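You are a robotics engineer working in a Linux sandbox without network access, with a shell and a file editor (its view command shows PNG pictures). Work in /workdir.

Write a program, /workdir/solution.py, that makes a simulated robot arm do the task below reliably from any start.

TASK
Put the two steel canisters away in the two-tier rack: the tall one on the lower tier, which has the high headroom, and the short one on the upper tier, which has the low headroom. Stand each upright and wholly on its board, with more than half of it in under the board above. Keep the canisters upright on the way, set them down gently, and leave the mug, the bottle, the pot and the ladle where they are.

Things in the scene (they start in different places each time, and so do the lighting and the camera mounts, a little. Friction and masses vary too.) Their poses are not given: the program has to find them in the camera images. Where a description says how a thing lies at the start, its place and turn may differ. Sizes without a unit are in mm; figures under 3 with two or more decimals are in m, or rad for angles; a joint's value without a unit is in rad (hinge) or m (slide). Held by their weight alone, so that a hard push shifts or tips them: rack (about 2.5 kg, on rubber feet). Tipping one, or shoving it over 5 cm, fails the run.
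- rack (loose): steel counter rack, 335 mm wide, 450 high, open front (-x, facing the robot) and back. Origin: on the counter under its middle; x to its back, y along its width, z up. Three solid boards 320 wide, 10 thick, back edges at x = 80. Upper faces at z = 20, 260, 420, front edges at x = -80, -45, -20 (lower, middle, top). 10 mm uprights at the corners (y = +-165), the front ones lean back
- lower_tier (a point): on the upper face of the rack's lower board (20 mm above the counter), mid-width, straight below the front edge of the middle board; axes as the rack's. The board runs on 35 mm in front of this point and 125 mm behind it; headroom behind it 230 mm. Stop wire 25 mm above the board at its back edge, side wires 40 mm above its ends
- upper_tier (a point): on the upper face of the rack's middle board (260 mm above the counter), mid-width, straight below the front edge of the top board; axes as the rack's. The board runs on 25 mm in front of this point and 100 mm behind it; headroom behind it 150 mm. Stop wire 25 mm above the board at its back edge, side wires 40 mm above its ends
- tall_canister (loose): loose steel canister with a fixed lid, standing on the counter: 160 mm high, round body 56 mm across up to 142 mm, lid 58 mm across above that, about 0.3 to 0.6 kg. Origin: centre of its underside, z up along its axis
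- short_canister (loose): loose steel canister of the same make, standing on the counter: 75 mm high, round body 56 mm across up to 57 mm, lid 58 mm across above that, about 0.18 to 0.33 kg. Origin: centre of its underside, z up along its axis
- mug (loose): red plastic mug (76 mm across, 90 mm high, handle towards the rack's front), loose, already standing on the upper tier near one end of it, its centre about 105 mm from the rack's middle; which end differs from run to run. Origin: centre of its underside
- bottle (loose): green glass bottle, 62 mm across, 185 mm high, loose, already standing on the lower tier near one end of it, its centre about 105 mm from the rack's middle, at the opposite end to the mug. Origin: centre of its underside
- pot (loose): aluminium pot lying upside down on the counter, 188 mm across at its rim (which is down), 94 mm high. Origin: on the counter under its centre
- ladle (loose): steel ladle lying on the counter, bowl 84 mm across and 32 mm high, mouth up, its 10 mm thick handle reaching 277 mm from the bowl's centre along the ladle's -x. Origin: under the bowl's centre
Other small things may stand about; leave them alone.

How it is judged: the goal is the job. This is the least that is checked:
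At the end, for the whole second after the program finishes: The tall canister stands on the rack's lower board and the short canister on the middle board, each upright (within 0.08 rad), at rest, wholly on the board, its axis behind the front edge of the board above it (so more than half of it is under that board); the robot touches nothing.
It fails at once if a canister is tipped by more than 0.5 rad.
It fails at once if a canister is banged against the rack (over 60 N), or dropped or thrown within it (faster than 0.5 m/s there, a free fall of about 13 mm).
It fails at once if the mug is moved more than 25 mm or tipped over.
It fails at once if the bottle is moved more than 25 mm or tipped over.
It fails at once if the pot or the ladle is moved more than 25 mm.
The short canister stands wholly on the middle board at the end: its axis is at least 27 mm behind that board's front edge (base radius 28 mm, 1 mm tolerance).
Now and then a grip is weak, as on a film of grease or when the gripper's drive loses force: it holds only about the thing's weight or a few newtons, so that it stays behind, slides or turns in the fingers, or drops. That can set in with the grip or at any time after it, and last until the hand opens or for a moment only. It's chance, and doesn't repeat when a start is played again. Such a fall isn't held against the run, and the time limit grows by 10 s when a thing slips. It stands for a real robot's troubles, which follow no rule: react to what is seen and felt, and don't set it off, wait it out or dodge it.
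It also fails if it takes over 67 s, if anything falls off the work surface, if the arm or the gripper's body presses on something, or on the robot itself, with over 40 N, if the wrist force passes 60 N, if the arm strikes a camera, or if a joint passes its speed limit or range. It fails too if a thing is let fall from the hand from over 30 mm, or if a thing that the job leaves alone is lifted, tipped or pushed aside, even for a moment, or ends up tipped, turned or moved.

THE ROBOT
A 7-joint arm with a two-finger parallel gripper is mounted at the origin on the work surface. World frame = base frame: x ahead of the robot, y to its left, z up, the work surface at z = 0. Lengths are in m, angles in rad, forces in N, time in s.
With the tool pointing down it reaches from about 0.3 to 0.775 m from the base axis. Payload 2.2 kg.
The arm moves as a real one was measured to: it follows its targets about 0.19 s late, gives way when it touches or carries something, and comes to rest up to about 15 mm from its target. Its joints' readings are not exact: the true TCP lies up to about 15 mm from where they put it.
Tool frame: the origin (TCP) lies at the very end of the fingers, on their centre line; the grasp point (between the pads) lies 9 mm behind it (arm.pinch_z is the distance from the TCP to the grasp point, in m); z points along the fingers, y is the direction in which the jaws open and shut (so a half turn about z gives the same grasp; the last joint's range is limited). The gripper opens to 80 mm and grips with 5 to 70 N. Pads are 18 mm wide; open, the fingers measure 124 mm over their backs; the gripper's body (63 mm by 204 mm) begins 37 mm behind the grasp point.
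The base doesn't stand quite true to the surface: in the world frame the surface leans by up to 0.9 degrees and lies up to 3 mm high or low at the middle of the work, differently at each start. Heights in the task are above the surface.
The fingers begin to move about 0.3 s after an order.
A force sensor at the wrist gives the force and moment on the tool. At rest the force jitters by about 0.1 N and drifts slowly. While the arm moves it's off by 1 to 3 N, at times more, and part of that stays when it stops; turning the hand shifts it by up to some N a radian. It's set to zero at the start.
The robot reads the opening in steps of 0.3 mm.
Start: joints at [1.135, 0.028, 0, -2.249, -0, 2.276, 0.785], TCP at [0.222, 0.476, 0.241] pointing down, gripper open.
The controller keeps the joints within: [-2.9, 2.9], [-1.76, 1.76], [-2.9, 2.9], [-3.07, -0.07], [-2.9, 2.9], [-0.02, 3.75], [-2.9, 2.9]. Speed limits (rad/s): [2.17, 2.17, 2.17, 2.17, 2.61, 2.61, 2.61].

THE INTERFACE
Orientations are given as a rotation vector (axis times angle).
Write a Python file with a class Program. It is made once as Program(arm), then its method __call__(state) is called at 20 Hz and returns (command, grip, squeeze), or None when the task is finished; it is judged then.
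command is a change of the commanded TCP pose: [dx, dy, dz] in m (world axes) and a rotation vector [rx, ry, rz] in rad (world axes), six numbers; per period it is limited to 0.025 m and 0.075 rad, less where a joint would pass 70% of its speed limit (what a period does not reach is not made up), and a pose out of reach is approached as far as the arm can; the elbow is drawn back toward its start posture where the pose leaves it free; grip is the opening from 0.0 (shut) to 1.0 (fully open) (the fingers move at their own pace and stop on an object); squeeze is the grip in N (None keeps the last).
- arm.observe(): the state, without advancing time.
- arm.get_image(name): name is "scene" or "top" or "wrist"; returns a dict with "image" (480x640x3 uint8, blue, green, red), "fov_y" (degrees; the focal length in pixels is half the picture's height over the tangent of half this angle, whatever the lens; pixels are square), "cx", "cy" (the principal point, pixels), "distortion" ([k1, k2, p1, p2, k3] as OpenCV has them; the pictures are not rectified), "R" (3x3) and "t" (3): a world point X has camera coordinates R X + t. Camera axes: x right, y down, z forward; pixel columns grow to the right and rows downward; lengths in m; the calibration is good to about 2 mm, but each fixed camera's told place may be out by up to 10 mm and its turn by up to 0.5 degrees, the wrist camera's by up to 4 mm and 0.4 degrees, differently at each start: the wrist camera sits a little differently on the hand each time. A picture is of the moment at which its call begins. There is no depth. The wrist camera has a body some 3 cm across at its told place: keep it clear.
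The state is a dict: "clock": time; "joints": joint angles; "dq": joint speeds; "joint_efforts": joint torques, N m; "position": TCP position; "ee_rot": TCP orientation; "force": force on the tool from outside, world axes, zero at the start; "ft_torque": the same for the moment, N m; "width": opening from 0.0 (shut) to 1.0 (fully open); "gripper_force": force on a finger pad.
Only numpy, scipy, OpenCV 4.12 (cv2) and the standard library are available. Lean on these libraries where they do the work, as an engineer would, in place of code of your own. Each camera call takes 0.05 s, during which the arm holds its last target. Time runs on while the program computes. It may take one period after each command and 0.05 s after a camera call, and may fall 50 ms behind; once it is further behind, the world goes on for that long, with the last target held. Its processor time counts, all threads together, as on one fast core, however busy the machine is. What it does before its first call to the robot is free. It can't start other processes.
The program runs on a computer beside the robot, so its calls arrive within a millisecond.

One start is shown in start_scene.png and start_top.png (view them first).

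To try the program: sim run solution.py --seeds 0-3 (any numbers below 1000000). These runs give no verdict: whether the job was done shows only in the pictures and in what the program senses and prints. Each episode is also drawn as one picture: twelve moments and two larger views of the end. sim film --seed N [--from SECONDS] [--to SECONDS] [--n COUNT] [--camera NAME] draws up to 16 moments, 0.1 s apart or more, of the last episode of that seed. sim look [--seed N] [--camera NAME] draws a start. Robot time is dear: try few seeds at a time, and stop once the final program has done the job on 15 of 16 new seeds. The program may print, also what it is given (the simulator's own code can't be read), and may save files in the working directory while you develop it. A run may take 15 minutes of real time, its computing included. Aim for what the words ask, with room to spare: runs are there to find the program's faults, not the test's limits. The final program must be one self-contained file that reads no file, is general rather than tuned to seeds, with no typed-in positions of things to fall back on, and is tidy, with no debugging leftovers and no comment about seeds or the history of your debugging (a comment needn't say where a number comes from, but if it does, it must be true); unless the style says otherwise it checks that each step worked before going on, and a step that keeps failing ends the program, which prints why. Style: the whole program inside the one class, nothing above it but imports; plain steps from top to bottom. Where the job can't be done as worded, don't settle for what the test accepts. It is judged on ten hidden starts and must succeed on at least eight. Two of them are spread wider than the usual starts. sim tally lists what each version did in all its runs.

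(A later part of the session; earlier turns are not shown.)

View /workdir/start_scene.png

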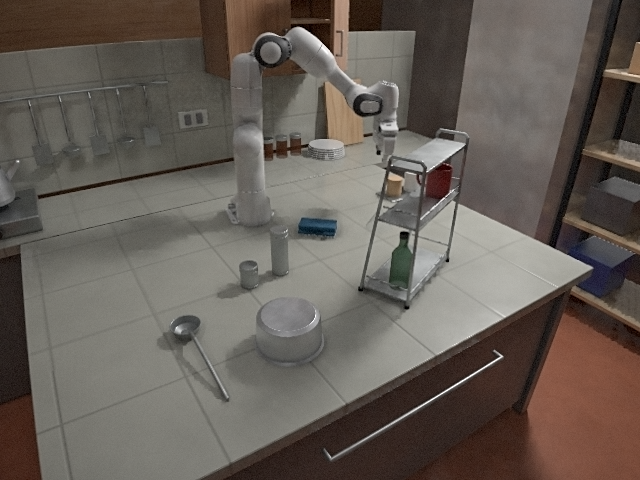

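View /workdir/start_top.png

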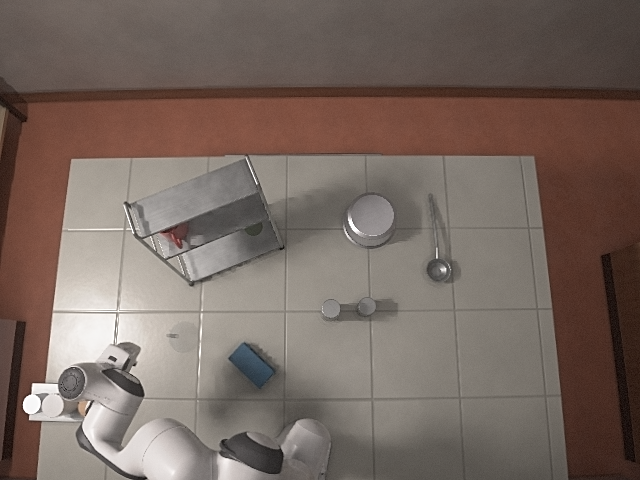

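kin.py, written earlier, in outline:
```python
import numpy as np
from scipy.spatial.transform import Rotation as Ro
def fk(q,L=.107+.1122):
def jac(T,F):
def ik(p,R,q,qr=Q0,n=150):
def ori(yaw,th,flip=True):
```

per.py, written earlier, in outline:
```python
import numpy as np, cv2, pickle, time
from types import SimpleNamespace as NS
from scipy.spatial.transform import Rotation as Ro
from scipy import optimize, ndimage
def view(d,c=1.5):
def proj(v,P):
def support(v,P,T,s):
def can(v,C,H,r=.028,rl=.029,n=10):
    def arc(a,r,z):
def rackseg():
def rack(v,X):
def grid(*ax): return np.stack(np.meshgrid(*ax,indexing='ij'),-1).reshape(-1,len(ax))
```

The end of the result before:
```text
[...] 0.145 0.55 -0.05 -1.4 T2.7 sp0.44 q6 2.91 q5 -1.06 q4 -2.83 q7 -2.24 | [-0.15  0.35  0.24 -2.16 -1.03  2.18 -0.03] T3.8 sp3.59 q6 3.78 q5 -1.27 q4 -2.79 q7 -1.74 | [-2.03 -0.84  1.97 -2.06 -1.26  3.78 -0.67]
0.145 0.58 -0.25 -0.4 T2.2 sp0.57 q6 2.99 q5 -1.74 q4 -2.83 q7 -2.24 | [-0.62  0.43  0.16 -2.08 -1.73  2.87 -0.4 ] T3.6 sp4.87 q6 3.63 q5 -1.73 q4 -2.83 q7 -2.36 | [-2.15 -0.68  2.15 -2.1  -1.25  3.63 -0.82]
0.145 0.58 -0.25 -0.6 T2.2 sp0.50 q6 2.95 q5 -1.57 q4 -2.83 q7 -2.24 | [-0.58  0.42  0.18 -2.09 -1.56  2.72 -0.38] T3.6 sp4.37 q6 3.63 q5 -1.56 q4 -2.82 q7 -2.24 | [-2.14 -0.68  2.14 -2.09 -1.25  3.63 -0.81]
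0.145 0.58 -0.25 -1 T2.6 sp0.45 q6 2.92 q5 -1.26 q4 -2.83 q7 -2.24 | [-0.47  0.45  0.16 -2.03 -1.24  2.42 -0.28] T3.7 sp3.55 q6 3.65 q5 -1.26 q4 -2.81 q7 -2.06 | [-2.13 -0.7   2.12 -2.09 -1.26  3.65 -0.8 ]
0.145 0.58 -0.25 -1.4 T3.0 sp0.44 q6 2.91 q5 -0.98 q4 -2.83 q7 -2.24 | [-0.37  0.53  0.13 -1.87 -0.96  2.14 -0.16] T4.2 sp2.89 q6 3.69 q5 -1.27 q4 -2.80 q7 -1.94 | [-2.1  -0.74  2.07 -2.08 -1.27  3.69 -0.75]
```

```bash
cd /workdir; cat > t4.py <<'E'
from kin import *
import cv2
np.set_printoptions(precision=2,suppress=True,linewidth=190)
def ikf(p,R,q,j):
    for i in range(30):
        T,F=fk(q);J=jac(T,F);J[:,j]=0
        e=np.r_[p-T[:3,3],Ro.from_matrix(R@T[:3,:3].T).as_rotvec()]
        if np.abs(e).max()<1e-5: return q,True
        dq=np.linalg.pinv(J)@e;q=q+dq*min(1,.2/np.abs(dq).max())
    return q,False
for th in (45,50):
 for r,z in ((.65,.165),(.56,.18),(.68,.325)):
  for dl in (-.3,-.15,0,.15):
    R=ori(dl,np.radians(th));p=np.array([r,0,z])+.009*R[:,2];out={}
    q0,_=ikf(p,R,np.array([0,.4,0,-2.3,0,3.4,-2.356]),4)
    for sg in (1,-1):
      q=q0.copy()
      for a in np.arange(0,2.81,.1):
        q[4]=sg*a;q,ok=ikf(p,R,q,4);out[round(sg*a,1)]=q.copy() if ok else q*np.nan
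    ks=[round(k,1) for k in np.arange(-2.8,1.7,.4)]
    print(th,r,z,dl)
    for j in (1,2,5,6): print('   q%d'%(j+1),np.array([out[k][j] for k in ks]))
print(ks)
E
python3 t4.py
```

```text
45 0.65 0.165 -0.3
   q2 [0.63 0.59 0.46  nan  nan 0.73 0.65 0.59 0.56 0.54  nan  nan]
   q3 [-0.68 -0.69 -0.33   nan   nan -1.03 -0.88 -0.71 -0.51 -0.26   nan   nan]
   q6 [3.28 3.24 3.08  nan  nan 3.5  3.46 3.45 3.46 3.5   nan  nan]
   q7 [ 0.95  0.49 -0.09   nan   nan -0.97 -1.41 -1.82 -2.22 -2.66   nan   nan]
45 0.65 0.165 -0.15
   q2 [-2.43 -1.7    nan   nan   nan  0.7   0.57  0.51  0.49  0.52   nan   nan]
   q3 [ 4.83  4.65   nan   nan   nan -0.95 -0.68 -0.41 -0.1   0.32   nan   nan]
   q6 [1.6  1.94  nan  nan  nan 3.6  3.53 3.52 3.53 3.6   nan  nan]
   q7 [-1.7  -1.23   nan   nan   nan -1.15 -1.64 -2.07 -2.51 -3.     nan   nan]
45 0.65 0.165 0
   q2 [-0.5  -0.51   nan   nan   nan  0.62  0.5   0.48  0.5   0.62   nan   nan]
   q3 [-3.05 -2.81   nan   nan   nan -0.74 -0.35  0.    0.35  0.74   nan   nan]
   q6 [3.18 3.11  nan  nan  nan 3.64 3.56 3.54 3.56 3.64  nan  nan]
   q7 [ 0.37 -0.16   nan   nan   nan -1.4  -1.91 -2.36 -2.8  -3.32   nan   nan]
45 0.65 0.165 0.15
   q2 [-0.56 -0.6    nan   nan   nan  0.52  0.49  0.51  0.57  0.7    nan   nan]
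   q3 [-2.71 -2.57   nan   nan   nan -0.32  0.1   0.41  0.68  0.95   nan   nan]
   q6 [3.21 3.14  nan  nan  nan 3.6  3.53 3.52 3.53 3.6   nan  nan]
   q7 [ 0.1  -0.41   nan   nan   nan -1.71 -2.2  -2.64 -3.07 -3.56   nan   nan]
45 0.56 0.18 -0.3
   q2 [-0.41 -0.3    nan   nan   nan  0.77  0.58  0.46  0.37  0.32   nan   nan]
   q3 [-4.07 -3.9    nan   nan   nan -1.35 -1.19 -0.98 -0.66 -0.02   nan   nan]
   q6 [3.16 3.09  nan  nan  nan 3.66 3.58 3.56 3.58 3.66  nan  nan]
   q7 [ 0.91  0.37   nan   nan   nan -0.93 -1.39 -1.81 -2.22 -2.68   nan   nan]
45 0.56 0.18 -0.15
   q2 [-2.46 -1.69   nan   nan   nan  0.74  0.47  0.34  0.29  0.43   nan   nan]
   q3 [-1.68 -1.63   nan   nan   nan -1.3  -1.02 -0.64 -0.01  0.82   nan   nan]
   q6 [1.49 1.86  nan  nan  nan 3.79 3.66 3.63 3.66 3.79  nan  nan]
   q7 [-1.69 -1.19   nan   nan   nan -1.1  -1.63 -2.07 -2.51 -3.04   nan   nan]
45 0.56 0.18 0
   q2 [-0.26 -0.42   nan   nan   nan  0.63  0.35  0.28  0.35  0.63   nan   nan]
   q3 [ 3.57  4.14   nan   nan   nan -1.17 -0.68  0.    0.68  1.17   nan   nan]
   q6 [3.07 2.94  nan  nan  nan 3.84 3.68 3.65 3.68 3.84  nan  nan]
   q7 [ 0.32 -0.3    nan   nan   nan -1.34 -1.9  -2.36 -2.81 -3.37   nan   nan]
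45 0.56 0.18 0.15
   q2 [2.85 2.1   nan  nan  nan 0.43 0.29 0.34 0.47 0.74  nan  nan]
   q3 [ 1.27  1.49   nan   nan   nan -0.82  0.01  0.64  1.02  1.3    nan   nan]
   q6 [1.49 1.86  nan  nan  nan 3.79 3.66 3.63 3.66 3.79  nan  nan]
   q7 [-2.27 -1.76   nan   nan   nan -1.67 -2.2  -2.64 -3.08 -3.62   nan   nan]
45 0.68 0.325 -0.3
   q2 [2.3  1.89 1.3  0.64 0.24 0.21 0.28 0.34 0.42 0.54 0.75 1.2 ]
   q3 [ 2.25  1.97  1.71  1.38  0.65 -0.45 -0.87 -1.01 -1.09 -1.18 -1.33 -1.58]
   q6 [1.23 1.45 1.88 2.44 2.82 2.99 3.06 3.08 3.06 2.99 2.82 2.44]
   q7 [-1.67 -1.37 -1.11 -0.99 -1.08 -1.33 -1.63 -1.94 -2.25 -2.55 -2.8  -2.89]
45 0.68 0.325 -0.15
   q2 [2.4  1.99 1.38 0.69 0.3  0.2  0.21 0.24 0.29 0.38 0.56 0.98]
   q3 [ 2.35  2.    1.73  1.39  0.82  0.04 -0.45 -0.67 -0.81 -0.97 -1.19 -1.5 ]
   q6 [1.27 1.5  1.95 2.53 2.91 3.06 3.12 3.13 3.12 3.06 2.91 2.53]
   q7 [-1.87 -1.55 -1.28 -1.15 -1.25 -1.51 -1.82 -2.14 -2.47 -2.78 -3.03 -3.14]
45 0.68 0.325 0
   q2 [2.5  2.12 1.5  0.81 0.4  0.25 0.2  0.19 0.2  0.25 0.4  0.81]
   q3 [ 2.52  2.07  1.76  1.43  1.02  0.6   0.27  0.   -0.27 -0.6  -1.02 -1.43]
   q6 [1.29 1.52 1.98 2.57 2.94 3.08 3.14 3.15 3.14 3.08 2.94 2.57]
   q7 [-2.08 -1.76 -1.48 -1.34 -1.45 -1.72 -2.03 -2.36 -2.68 -3.   -3.26 -3.37]
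45 0.68 0.325 0.15
   q2 [2.57 2.25 1.67 0.98 0.56 0.38 0.29 0.24 0.21 0.2  0.3  0.69]
   q3 [ 2.76  2.18  1.82  1.5   1.19  0.97  0.81  0.67  0.45 -0.04 -0.82 -1.39]
   q6 [1.27 1.5  1.95 2.53 2.91 3.06 3.12 3.13 3.12 3.06 2.91 2.53]
   q7 [-2.29 -1.98 -1.71 -1.58 -1.68 -1.94 -2.25 -2.57 -2.89 -3.2  -3.46 -3.56]
50 0.65 0.165 -0.3
   q2 [2.4  1.81 1.01 0.44 0.55 0.55 0.54 0.53 0.53 0.54 0.57 0.74]
   q3 [ 1.78  1.59  1.28 -0.16 -0.74 -0.77 -0.71 -0.63 -0.53 -0.46 -0.46 -0.84]
   q6 [1.42 1.69 2.28 3.06 3.29 3.32 3.33 3.33 3.33 3.32 3.29 3.06]
   q7 [-1.56 -1.19 -0.82 -0.55 -0.77 -1.14 -1.51 -1.87 -2.24 -2.61 -2.98 -3.2 ]
50 0.65 0.165 -0.15
   q2 [0.57 0.56 0.52  nan 0.58 0.52 0.49 0.47 0.46 0.47 0.5   nan]
   q3 [-0.38 -0.46 -0.46   nan -0.76 -0.63 -0.5  -0.35 -0.2  -0.04  0.16   nan]
   q6 [3.34 3.34 3.3   nan 3.44 3.4  3.39 3.38 3.39 3.4  3.44  nan]
   q7 [ 0.68  0.26 -0.18   nan -0.89 -1.33 -1.72 -2.11 -2.49 -2.89 -3.32   nan]
50 0.65 0.165 0
   q2 [0.53 0.52 0.49  nan 0.56 0.48 0.45 0.45 0.45 0.48 0.56  nan]
   q3 [-0.06 -0.11 -0.     nan -0.62 -0.36 -0.19 -0.    0.19  0.36  0.62   nan]
   q6 [3.33 3.31 3.25  nan 3.5  3.43 3.41 3.4  3.41 3.43 3.5   nan]
   q7 [ 0.43 -0.   -0.47   nan -1.09 -1.56 -1.97 -2.36 -2.75 -3.15 -3.62   nan]
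50 0.65 0.165 0.15
   q2 [0.56 0.55 0.53  nan 0.5  0.47 0.46 0.47 0.49 0.52 0.58  nan]
   q3 [ 0.22  0.15  0.18   nan -0.16  0.04  0.2   0.35  0.5   0.63  0.76   nan]
   q6 [3.34 3.34 3.3   nan 3.44 3.4  3.39 3.38 3.39 3.4  3.44  nan]
   q7 [ 0.19 -0.23 -0.68   nan -1.39 -1.82 -2.22 -2.6  -2.99 -3.39 -3.82   nan]
50 0.56 0.18 -0.3
   q2 [0.42 0.38 0.27  nan 0.74 0.52 0.44 0.38 0.34 0.31 0.33  nan]
   q3 [-0.86 -0.89 -0.65   nan -1.38 -1.23 -1.1  -0.94 -0.72 -0.41  0.38   nan]
   q6 [3.28 3.25 3.14  nan 3.63 3.47 3.44 3.43 3.44 3.47 3.63  nan]
   q7 [ 0.88  0.42 -0.1    nan -0.6  -1.1  -1.5  -1.87 -2.24 -2.63 -3.14   nan]
50 0.56 0.18 -0.15
   q2 [0.3  0.26 0.39  nan  nan 0.47 0.35 0.28 0.25 0.28  nan  nan]
   q3 [-0.49 -0.31  1.01   nan   nan -1.12 -0.9  -0.61 -0.19  0.37   nan   nan]
   q6 [3.22 3.18 2.86  nan  nan 3.55 3.5  3.49 3.5  3.55  nan  nan]
   q7 [ 0.63  0.14 -0.55   nan   nan -1.29 -1.72 -2.1  -2.49 -2.92   nan   nan]
50 0.56 0.18 0
   q2 [0.27 0.28  nan  nan  nan 0.37 0.27 0.24 0.27 0.37  nan  nan]
   q3 [-6.17 -5.89   nan   nan   nan -0.9  -0.49 -0.    0.49  0.9    nan   nan]
   q6 [3.21 3.15  nan  nan  nan 3.59 3.52 3.51 3.52 3.59  nan  nan]
   q7 [ 0.37 -0.13   nan   nan   nan -1.53 -1.96 -2.36 -2.75 -3.19   nan   nan]
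50 0.56 0.18 0.15
   q2 [0.34 0.37 0.7   nan  nan 0.28 0.25 0.28 0.35 0.47  nan  nan]
   q3 [ 0.56  0.7   1.21   nan   nan -0.37  0.19  0.61  0.9   1.12   nan   nan]
   q6 [3.22 3.18 2.86  nan  nan 3.55 3.5  3.49 3.5  3.55  nan  nan]
   q7 [ 0.13 -0.37 -1.05   nan   nan -1.8  -2.22 -2.61 -3.   -3.42   nan   nan]
50 0.68 0.325 -0.3
   q2 [2.31 1.96 1.45 0.85 0.39 0.2  0.22 0.31 0.42 0.57 0.85 1.32]
   q3 [ 2.36  2.06  1.79  1.5   1.09  0.26 -0.59 -0.94 -1.11 -1.24 -1.42 -1.67]
   q6 [1.13 1.33 1.72 2.23 2.63 2.84 2.93 2.95 2.93 2.84 2.63 2.23]
   q7 [-1.72 -1.44 -1.21 -1.1  -1.18 -1.4  -1.67 -1.97 -2.26 -2.54 -2.76 -2.83]
50 0.68 0.325 -0.15
   q2 [2.39 2.05 1.53 0.91 0.45 0.24 0.19 0.22 0.3  0.44 0.69 1.15]
   q3 [ 2.46  2.1   1.81  1.52  1.16  0.63 -0.09 -0.61 -0.9  -1.11 -1.34 -1.6 ]
   q6 [1.17 1.37 1.77 2.3  2.7  2.89 2.97 3.   2.97 2.89 2.7  2.3 ]
   q7 [-1.9  -1.61 -1.38 -1.27 -1.35 -1.58 -1.86 -2.16 -2.46 -2.74 -2.97 -3.05]
50 0.68 0.325 0
   q2 [2.47 2.16 1.64 1.01 0.55 0.32 0.22 0.18 0.22 0.32 0.55 1.01]
   q3 [ 2.62  2.17  1.85  1.56  1.25  0.92  0.51 -0.   -0.51 -0.92 -1.25 -1.56]
   q6 [1.18 1.38 1.79 2.32 2.72 2.91 2.99 3.01 2.99 2.91 2.72 2.32]
   q7 [-2.1  -1.81 -1.57 -1.46 -1.54 -1.77 -2.05 -2.36 -2.66 -2.95 -3.17 -3.26]
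50 0.68 0.325 0.15
   q2 [2.52 2.26 1.76 1.15 0.69 0.44 0.3  0.22 0.19 0.24 0.45 0.91]
   q3 [ 2.81  2.28  1.9   1.6   1.34  1.11  0.9   0.61  0.09 -0.63 -1.16 -1.52]
   q6 [1.17 1.37 1.77 2.3  2.7  2.89 2.97 3.   2.97 2.89 2.7  2.3 ]
   q7 [-2.3  -2.01 -1.77 -1.66 -1.74 -1.97 -2.25 -2.55 -2.85 -3.14 -3.36 -3.44]
[np.float64(-2.8), np.float64(-2.4), np.float64(-2.0), np.float64(-1.6), np.float64(-1.2), np.float64(-0.8), np.float64(-0.4), np.float64(-0.0), np.float64(0.4), np.float64(0.8), np.float64(1.2), np.float64(1.6)]
```

```bash
cd /workdir; cat > t5.py <<'E'
from kin import *
from scipy.ndimage import uniform_filter1d
np.set_printoptions(precision=2,suppress=True,linewidth=190)
def step(q,p,R,k):
    q0=q.copy()
    for i in range(3):
        T,F=fk(q);J=jac(T,F)
        e=np.r_[p-T[:3,3],Ro.from_matrix(R@T[:3,:3].T).as_rotvec()]
        for a in range(2):
          P=J.T@np.linalg.inv(J@J.T+1e-5*np.eye(6))
          nl=(np.eye(7)-P@J)[:,2]*(-q[2]*k) if i==0 and a==0 else np.zeros(7)
          nl*=min(1,.02/(np.abs(nl).max()+1e-9))
          d=P@e+nl
          bad=(q+d<LO+.01)|(q+d>HI-.01)
          if not bad.any(): break
          J[:,bad]=0
        q=q+d*min(1,.2/np.abs(d).max())
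    return q,np.linalg.norm(e)
def run(q,W,v=.25,w=.9,k=.06,hold=.8):
    W=np.array(W,float);d=np.diff(W,axis=0)
    t=np.r_[0,np.cumsum(np.maximum(np.linalg.norm(d[:,:3],axis=1)/v,np.abs(d[:,3:]).max(1)/w)+1e-6)]
    tt=np.arange(-.25,t[-1]+hold,.05);P=uniform_filter1d(np.array([np.interp(tt,t,c) for c in W.T]),10,mode='nearest').T
    Q=[q];E=0
    for p in P:
        R=ori(p[3],p[4]);q,e=step(Q[-1],p[:3]+.009*R[:,2],R,k);Q.append(q);E=max(E,e)
    Q=np.array(Q);return Q[-1],'sp%.2f m%.2f e%.3f '%((np.abs(np.diff(Q,axis=0))*20/VM).max(),np.minimum(Q-LO,HI-Q).min(),E)+str(Q[-1][[1,2,4,5]])
if __name__=='__main__':
 import sys
 th=np.radians(float(sys.argv[1]))
 for r in (.62,.68,.75):
  for dl in (-.35,-.2,-.1,0,.1,.25):
    b=.3;yaw=b+dl;o=r*np.array([np.cos(b),np.sin(b)]);u=np.array([np.cos(yaw),np.sin(yaw)])
    at=lambda x,z,dh=0:[*(o+x*u),z,yaw+dh,th]
    s=[.48,-.2,.26,-1.2,th]
    qr=np.array([-.3,0,0,-2.4,-1.3,2.4,-.3]);q,_=ik(np.array(s[:3]),ori(*s[3:]),qr,qr=qr)
    dh=min(0,-.4-dl)
    q,s1=run(q,[s,at(-.17,.26,dh),at(-.15,.21,dh)],hold=1.2)
    q,s2=run(q,[at(-.15,.21,dh),at(-.09,.19),at(-.07,.175),at(-.03,.172)],v=.08,w=.5,hold=3)
    q,s3=run(q,[at(-.03,.165),at(-.09,.175),at(-.17,.25,dh),s],v=.2)
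    q,s4=run(q,[s,at(-.17,.37,dh),at(-.12,.35),at(-.07,.335),at(-.005,.33)],v=.15,hold=3)
    print(r,dl,s1,'|',s2,'|',s3,'|',s4)
E
python3 t5.py 50; python3 t5.py 45
```

```text
0.62 -0.35 sp0.32 m0.32 e0.000 [-0.09  0.11 -1.62  2.86] | sp0.12 m0.47 e0.000 [ 0.28  0.   -1.75  2.95] | sp0.35 m0.33 e0.000 [-0.1  -0.12 -1.15  2.56] | sp0.23 m0.34 e0.000 [ 0.01 -0.   -0.82  2.86]
0.62 -0.2 sp0.36 m0.31 e0.000 [-0.1   0.1  -1.68  2.9 ] | sp0.18 m0.46 e0.000 [ 0.3  -0.   -1.99  3.07] | sp0.53 m0.32 e0.000 [-0.1  -0.11 -1.14  2.56] | sp0.25 m0.33 e0.000 [ 0.01 -0.02 -0.63  2.98]
0.62 -0.1 sp0.39 m0.31 e0.000 [-0.11  0.1  -1.73  2.93] | sp0.31 m0.45 e0.000 [ 0.33 -0.   -2.23  3.16] | sp0.72 m0.32 e0.000 [-0.1  -0.1  -1.14  2.56] | sp0.31 m0.32 e0.000 [ 0.   -0.04 -0.38  3.03]
0.62 0 sp0.41 m0.31 e0.000 [-0.11  0.09 -1.77  2.95] | sp0.57 m0.18 e0.000 [ 0.36  0.07 -2.68  3.22] | sp1.13 m0.17 e0.000 [-0.1  -0.12 -1.15  2.56] | sp0.45 m0.32 e0.000 [ 0.   -0.08  0.    3.06]
0.62 0.1 sp0.44 m0.32 e0.000 [-0.1   0.08 -1.82  2.97] | sp1.15 m0.01 e0.000 [ 0.39  0.32 -2.88  3.25] | sp1.51 m0.01 e0.000 [-0.1  -0.06 -1.14  2.56] | sp0.54 m0.11 e0.000 [ 0.   -0.13  0.38  3.03]
0.62 0.25 sp0.48 m0.34 e0.000 [-0.08  0.07 -1.89  3.01] | sp1.80 m0.01 e0.000 [ 0.48  0.58 -2.76  3.29] | sp1.58 m0.01 e0.008 [-0.81  1.66 -2.64  3.74] | sp0.51 m0.01 e0.000 [ 0.29  0.05 -2.68  3.69]
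0.68 -0.35 sp0.25 m0.44 e0.000 [ 0.06  0.09 -1.55  2.86] | sp0.11 m0.65 e0.000 [ 0.41  0.   -1.54  2.95] | sp0.30 m0.45 e0.000 [-0.1  -0.12 -1.15  2.56] | sp0.21 m0.45 e0.000 [ 0.17 -0.   -0.74  2.82]
0.68 -0.2 sp0.28 m0.43 e0.000 [ 0.05  0.08 -1.6   2.89] | sp0.14 m0.63 e0.000 [ 0.43  0.   -1.66  3.08] | sp0.39 m0.44 e0.000 [-0.1  -0.11 -1.14  2.56] | sp0.23 m0.44 e0.000 [ 0.17 -0.01 -0.54  2.93]
0.68 -0.1 sp0.29 m0.43 e0.000 [ 0.04  0.08 -1.63  2.91] | sp0.19 m0.57 e0.000 [ 0.45 -0.01 -1.76  3.17] | sp0.51 m0.44 e0.000 [-0.1  -0.1  -1.14  2.56] | sp0.42 m0.44 e0.000 [ 0.16 -0.03 -0.3   2.99]
0.68 0 sp0.31 m0.44 e0.000 [ 0.05  0.08 -1.67  2.94] | sp0.32 m0.45 e0.000 [ 0.49 -0.1  -2.    3.29] | sp0.72 m0.45 e0.000 [-0.1  -0.1  -1.14  2.56] | sp0.60 m0.43 e0.000 [ 0.16 -0.07  0.04  3.01]
0.68 0.1 sp0.32 m0.45 e0.000 [ 0.05  0.07 -1.7   2.96] | sp0.39 m0.41 e0.000 [ 0.52  0.05 -2.36  3.34] | sp1.11 m0.41 e0.000 [-0.1  -0.12 -1.15  2.56] | sp0.75 m0.01 e0.000 [ 0.17 -0.1   0.37  2.98]
0.68 0.25 sp0.34 m0.47 e0.000 [ 0.07  0.06 -1.74  2.99] | sp0.43 m0.27 e0.000 [ 0.58  0.24 -2.44  3.4 ] | sp0.92 m0.35 e0.000 [-0.1  -0.06 -1.14  2.56] | sp1.27 m0.01 e0.000 [-0.89 -1.66 -1.3   2.56]
0.75 -0.35 sp0.22 m0.53 e0.000 [ 0.23  0.07 -1.42  2.85] | sp0.11 m0.82 e0.000 [ 0.57  0.01 -1.25  2.93] | sp0.28 m0.53 e0.000 [-0.1  -0.13 -1.15  2.56] | sp0.23 m0.53 e0.000 [ 0.36  0.01 -0.64  2.76]
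0.75 -0.2 sp0.23 m0.53 e0.000 [ 0.21  0.07 -1.46  2.88] | sp0.15 m0.69 e0.000 [ 0.58  0.02 -1.25  3.06] | sp0.31 m0.53 e0.000 [-0.1  -0.12 -1.15  2.56] | sp0.29 m0.53 e0.000 [ 0.36  0.01 -0.45  2.86]
0.75 -0.1 sp0.23 m0.53 e0.000 [ 0.21  0.07 -1.48  2.9 ] | sp0.19 m0.61 e0.000 [ 0.59  0.04 -1.19  3.13] | sp0.42 m0.54 e0.000 [-0.1  -0.13 -1.15  2.55] | sp0.52 m0.54 e0.000 [ 0.35  0.01 -0.25  2.9 ]
0.75 0 sp0.22 m0.54 e0.000 [ 0.21  0.06 -1.5   2.92] | sp0.26 m0.53 e0.000 [ 0.6   0.11 -1.06  3.19] | sp0.78 m0.41 e0.000 [-0.1  -0.25 -1.16  2.54] | sp0.79 m0.53 e0.000 [ 0.35 -0.01  0.01  2.92]
0.75 0.1 sp0.22 m0.54 e0.000 [ 0.21  0.06 -1.51  2.94] | sp0.55 m0.48 e0.000 [ 0.62  0.24 -0.9   3.2 ] | sp1.26 m0.39 e0.000 [ 0.62 -1.69  0.1   2.89] | sp2.29 m0.01 e0.000 [ 0.36 -0.09  0.33  2.89]
0.75 0.25 sp0.23 m0.56 e0.000 [ 0.23  0.05 -1.53  2.97] | sp0.79 m0.46 e0.000 [ 0.67  0.5  -0.69  3.18] | sp1.56 m0.41 e0.000 [ 0.83 -1.6   0.68  2.81] | sp5.53 m-0.08 e0.034 [-1.25 -1.57 -1.54  2.27]
0.62 -0.35 sp0.31 m0.33 e0.000 [-0.09  0.1  -1.82  2.8 ] | sp0.11 m0.48 e0.000 [ 0.28 -0.   -2.01  2.9 ] | sp0.33 m0.33 e0.000 [-0.09 -0.12 -1.29  2.52] | sp0.24 m0.33 e0.000 [ 0.01 -0.   -1.11  2.91]
0.62 -0.2 sp0.34 m0.32 e0.000 [-0.11  0.09 -1.9   2.84] | sp0.21 m0.46 e0.000 [ 0.3   0.   -2.32  3.01] | sp0.52 m0.33 e0.000 [-0.09 -0.11 -1.29  2.52] | sp0.27 m0.31 e0.000 [ 0.02 -0.01 -1.01  3.05]
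0.62 -0.1 sp0.35 m0.32 e0.000 [-0.11  0.08 -1.95  2.86] | sp0.36 m0.24 e0.000 [ 0.32  0.01 -2.63  3.08] | sp0.71 m0.23 e0.000 [-0.09 -0.11 -1.29  2.52] | sp0.28 m0.31 e0.000 [ 0.02 -0.02 -0.77  3.14]
0.62 0 sp0.37 m0.33 e0.000 [-0.11  0.07 -2.    2.88] | sp1.43 m0.01 e0.000 [ 0.33  0.2  -2.89  3.1 ] | sp0.90 m0.01 e0.000 [-0.09 -0.05 -1.29  2.52] | sp0.68 m0.30 e0.000 [ 0.01 -0.11  0.02  3.2 ]
0.62 0.1 sp0.40 m0.34 e0.000 [-0.1   0.06 -2.06  2.91] | sp3.67 m0.01 e0.003 [ 0.4   0.55 -2.89  3.11] | sp0.83 m0.01 e0.000 [-0.09  0.14 -1.28  2.54] | sp0.97 m0.30 e0.000 [-0.09 -1.7   0.07  3.19]
0.62 0.25 sp0.42 m0.37 e0.000 [-0.08  0.05 -2.14  2.94] | sp3.97 m0.01 e0.006 [ 0.53  0.81 -2.89  3.17] | sp4.79 m0.01 e0.013 [ 0.75  1.77 -1.7   1.86] | sp0.41 m0.23 e0.000 [ 0.62  1.5  -1.25  2.9 ]
0.68 -0.35 sp0.25 m0.44 e0.000 [ 0.06  0.09 -1.77  2.81] | sp0.12 m0.65 e0.000 [ 0.41 -0.   -1.83  2.92] | sp0.30 m0.44 e0.000 [-0.09 -0.12 -1.29  2.52] | sp0.21 m0.44 e0.000 [ 0.17  0.   -1.01  2.88]
0.68 -0.2 sp0.27 m0.44 e0.000 [ 0.05  0.09 -1.83  2.84] | sp0.16 m0.64 e0.000 [ 0.43 -0.   -2.08  3.05] | sp0.43 m0.44 e0.000 [-0.09 -0.11 -1.29  2.52] | sp0.24 m0.43 e0.000 [ 0.17 -0.   -0.86  3.02]
0.68 -0.1 sp0.28 m0.44 e0.000 [ 0.04  0.09 -1.87  2.86] | sp0.29 m0.46 e0.000 [ 0.46  0.01 -2.34  3.13] | sp0.62 m0.44 e0.000 [-0.09 -0.12 -1.29  2.52] | sp0.34 m0.43 e0.000 [ 0.17 -0.01 -0.59  3.1 ]
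0.68 0 sp0.29 m0.45 e0.000 [ 0.04  0.08 -1.92  2.88] | sp0.46 m0.16 e0.000 [ 0.48  0.1  -2.72  3.19] | sp0.96 m0.12 e0.000 [-0.09 -0.14 -1.3   2.52] | sp0.95 m0.26 e0.000 [ 0.17 -0.14  0.18  3.14]
0.68 0.1 sp0.31 m0.46 e0.000 [ 0.05  0.07 -1.96  2.9 ] | sp0.62 m0.01 e0.000 [ 0.52  0.32 -2.89  3.21] | sp1.08 m0.01 e0.000 [-0.09 -0.09 -1.29  2.52] | sp2.45 m0.18 e0.000 [-0.72 -1.77 -1.44  2.72]
0.68 0.25 sp0.33 m0.48 e0.000 [ 0.07  0.07 -2.02  2.94] | sp0.99 m0.01 e0.000 [ 0.62  0.57 -2.81  3.27] | sp0.81 m0.05 e0.000 [-0.09  0.01 -1.29  2.53] | sp1.12 m0.10 e0.000 [-0.54 -1.93 -0.95  2.97]
0.75 -0.35 sp0.22 m0.53 e0.000 [ 0.23  0.08 -1.65  2.81] | sp0.12 m0.83 e0.000 [ 0.57  0.   -1.56  2.92] | sp0.28 m0.53 e0.000 [-0.09 -0.12 -1.3   2.52] | sp0.22 m0.53 e0.000 [ 0.36  0.01 -0.86  2.83]
0.75 -0.2 sp0.23 m0.53 e0.000 [ 0.21  0.08 -1.71  2.84] | sp0.16 m0.69 e0.000 [ 0.59  0.   -1.68  3.06] | sp0.32 m0.53 e0.000 [-0.09 -0.11 -1.29  2.52] | sp0.23 m0.53 e0.000 [ 0.36  0.02 -0.69  2.95]
0.75 -0.1 sp0.23 m0.53 e0.000 [ 0.21  0.08 -1.74  2.86] | sp0.21 m0.57 e0.000 [ 0.61 -0.01 -1.77  3.16] | sp0.42 m0.53 e0.000 [-0.09 -0.11 -1.29  2.52] | sp0.48 m0.53 e0.000 [ 0.36  0.03 -0.46  3.02]
0.75 0 sp0.22 m0.54 e0.000 [ 0.21  0.07 -1.77  2.88] | sp0.28 m0.44 e0.000 [ 0.66 -0.12 -2.03  3.3 ] | sp0.60 m0.45 e0.000 [-0.09 -0.11 -1.29  2.52] | sp0.99 m0.53 e0.000 [ 0.36  0.02 -0.04  3.06]
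0.75 0.1 sp0.22 m0.54 e0.000 [ 0.21  0.07 -1.8   2.9 ] | sp0.32 m0.39 e0.000 [ 0.69  0.04 -2.37  3.35] | sp0.85 m0.40 e0.000 [-0.09 -0.13 -1.3   2.52] | sp1.93 m0.02 e0.000 [0.36 0.05 0.36 3.03]
0.75 0.25 sp0.23 m0.56 e0.000 [ 0.23  0.07 -1.84  2.94] | sp0.34 m0.24 e0.000 [ 0.76  0.21 -2.45  3.43] | sp0.66 m0.32 e0.000 [-0.09 -0.07 -1.29  2.52] | sp5.53 m0.05 e0.043 [-1.11 -1.69 -1.49  2.5 ]
```

```bash
cd /workdir; cat > t6.py <<'E'
from per import *
import glob
np.set_printoptions(precision=1,suppress=True,linewidth=190)
def pads(g):
    hx,y1,z0,z1,hx2=g;P=[];T=[]
    for s in (-1,1):
        for a,b in (((hx,.043,z0),(hx,y1,z0)),((hx,y1,z0),(hx,y1,z1)),((hx,y1,z1),(-hx2,y1,z1)),((-hx2,y1,z1),(-hx2,.042,z1)),((hx,y1,z1),(hx,.042,z1))):
            a,b=np.array(a)*[1,s,1],np.array(b)*[1,s,1]
            for u in np.linspace(.15,.85,6): P.append(a+u*(b-a));T.append((b-a)/np.linalg.norm(b-a))
    return np.array(P),np.array(T)
V=[]
for fn in sorted(glob.glob('d/p*.pkl')):
    d=pickle.load(open(fn,'rb'));v=view(d['wrist']);R=Ro.from_rotvec(d['st']['ee_rot']).as_matrix()
    v.eye=R.T@(v.eye-d['st']['position']);v.R=v.R@R;V.append(v)
g=np.array([.009,.049,0,-.018,.009])
ax=np.arange(-.006,.0061,.001)
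for it in range(2):
  P,T=pads(g);O=[]
  for v in V:
    G=grid(ax,ax,ax);s=support(v,P+G[:,None],T,2).mean(1);x=G[s.argmax()]
    r=optimize.minimize(lambda x:-support(v,(P+x*1e-3)[None],T,1).mean(),x*1e3,method='Nelder-Mead',options=dict(initial_simplex=x*1e3+np.vstack([np.zeros(3),np.eye(3)*.5])))
    O.append(r.x*1e-3);print(r.x,-r.fun*100)
  print('mean',np.mean(O,0)*1e3)
  f=lambda h:-np.mean([support(v,(pads(h*1e-3)[0]+o)[None],pads(h*1e-3)[1],1.5).mean() for v,o in zip(V,O)])
  r=optimize.minimize(f,g*1e3,method='Nelder-Mead',options=dict(initial_simplex=g*1e3+np.vstack([np.zeros(5),np.eye(5)*.5])));print('geom',r.x,r.fun);g=r.x*1e-3
out=[]
for v,o in zip(V,O):
    im=cv2.resize(v.im,None,fx=2,fy=2);draw(v,P+o,im,k=2);out.append(np.hstack([im[640:900,260:500],im[640:900,880:1120]]))
cv2.imwrite('a.png',np.vstack([np.hstack(out[:4]),np.hstack(out[4:])]))
E
python3 t6.py
```

View /workdir/a.png

```text
[-2.3  1.6 -0.7] 65.02240097255789
[-2.9  0.7  1. ] 72.37242186139966
[0.7 0.4 3.8] 64.65384133333806
[-2.  -2.3  0.3] 64.14644457892173
[ 0.5  0.4 -0.9] 69.25646634863304
[2.5 1.3 2.7] 62.547222245282065
[-0.1  1.8 -1.8] 57.65725908100132
[ 0.2 -1.  -0.3] 63.49847215616138
mean [-0.4  0.4  0.5]
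geom [  8.4  49.6  -3.4 -17.2  10.1] -0.7867928771584114
[-2.1  1.7 -0.5] 83.87122754472716
[-3.   0.9  1.2] 88.13392251132075
[0.6 0.4 4.1] 87.38733356614009
[-1.9 -2.3  0.5] 85.92930925967805
[ 0.4  0.6 -0.7] 87.61646003951918
[2.5 1.4 2.7] 85.06490456175935
[-0.2  1.9 -1.7] 86.99574965945092
[ 0.2 -0.9 -0.2] 87.11985433981138
mean [-0.4  0.5  0.7]
geom [  8.2  49.7  -3.3 -17.1  10.2] -0.7934934868798063
```

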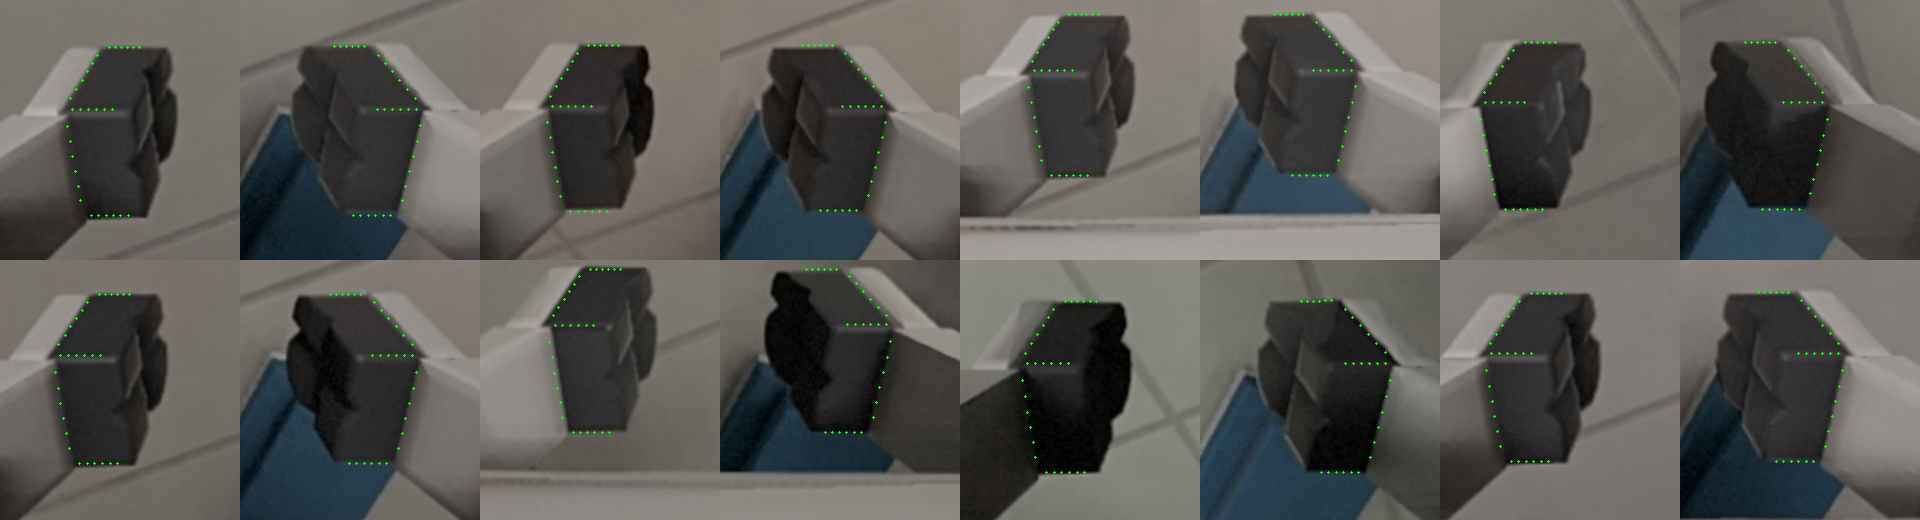

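```bash
cd /workdir; cat > t7.py <<'E'
from per import *
np.set_printoptions(precision=1,suppress=True,linewidth=190)
log,ims=pickle.load(open('d/e00.pkl','rb'))
def fit(f,x,step,sig):
    x=np.array(x,float);step=np.array(step)
    for s in sig:
        r=optimize.minimize(lambda u:-f(x+u*step,s)[0],0*x,method='Nelder-Mead',options=dict(initial_simplex=np.vstack([0*x,np.eye(len(x))*s/2]),xatol=.05,fatol=1e-3));x=x+r.x*step
    return x,-r.fun
out=[]
for k in (1,2,0):
    v=view(ims[k]['wrist']);f=lambda X,s:support(v,*rack(v,X),s).mean(1);t=time.time()
    a=np.arange(-.03,.031,.006)
    G=np.array([.665,.135,0,0,0,.08])+grid(a,a,a[2:-2],[0],[0],[-.03,0,.03]);x=G[f(G,4).argmax()]
    x,s=fit(f,x,[.002]*3+[.008]*3,(4,2,1));print(k,x*1e3,s,time.time()-t)
    im=cv2.resize(v.im,None,fx=1.5,fy=1.5);draw(v,rack(v,x)[0],im,k=1.5);out.append(im)
    if k<2 or 1:
      P,T=rack(v,x);a=proj(v,P)[0];d=proj(v,P+1e-3*T)[0]-a;n=d[:,::-1]*[1,-1];n/=np.linalg.norm(n,axis=1)[:,None]
      sc=support(v,P,T,1)[0];print([round(float(sc[RI==i].mean()),1) for i in range(RI.max()+1)])
for k,c,H in ((6,(.44,-.32,0),.075),(7,(.44,-.32,0),.075),(4,(.45,-.12,0),.16)):
    v=view(ims[k]['wrist']);f=lambda X,s:support(v,*can(v,X,H,n=14),s).mean(1);t=time.time()
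    a=np.arange(-.04,.041,.004)
    G=np.array(c)+grid(a,a,a[5:-5]);x=G[f(G,3).argmax()]
    x,s=fit(f,x,[.002]*3,(2,1));print(k,x*1e3,s,time.time()-t)
    u=proj(v,x+[0,0,H/2]).astype(int);K=3 if H<.1 else 1.5
    im=cv2.resize(v.im,None,fx=K,fy=K);draw(v,can(v,x,H,n=14)[0],im,k=K)
    if K==3: im=cv2.getRectSubPix(im,(960,720),tuple(u*3.))
    out.append(im)
cv2.imwrite('a.png',np.vstack([np.hstack(out[:2]),np.hstack(out[4:])]))
E
python3 t7.py
```

View /workdir/a.png

```text
1 [671.8 126.2  12.9  -9.3  -8.1 113.3] 0.4435917905142065 0.28682732582092285
[0.9, 0.9, 0.8, 0.5, 0.7, 0.9, 0.6, 0.6, 0.7, 0.7, 0.0, 0.0, 0.0, 0.0, 0.0, 0.4, 0.1, 0.6, 0.2, 0.5, 0.2, 0.5, 0.2]
2 [672.2 133.   -0.4   1.5 -14.9 138.5] 0.2738096328071379 0.22577500343322754
[0.9, 0.6, 0.2, -0.0, -0.0, 0.0, 0.9, 0.8, 0.2, 0.2, 0.0, 0.0, 0.0, 0.0, 0.0, 0.2, 0.0, 0.3, 0.2, 0.5, 0.3, 0.2, 0.2]
0 [678.  122.1  16.1 -11.4 -14.6 104.6] 0.3959051376124797 0.19878649711608887
[0.9, 0.9, 0.8, 0.5, 0.8, 0.7, 0.1, 0.6, 0.2, 0.7, 0.0, 0.0, 0.0, 0.0, 0.0, 0.4, 0.2, 0.3, 0.2, 0.6, 0.3, 0.5, 0.3]
6 [ 446.1 -332.2    5.5] 0.5651658639597824 0.08004236221313477
7 [ 446.5 -330.2    6.9] 0.6111270749709957 0.08239579200744629
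4 [ 442.9 -126.3    1.4] 0.458757108845949 0.08573198318481445
```

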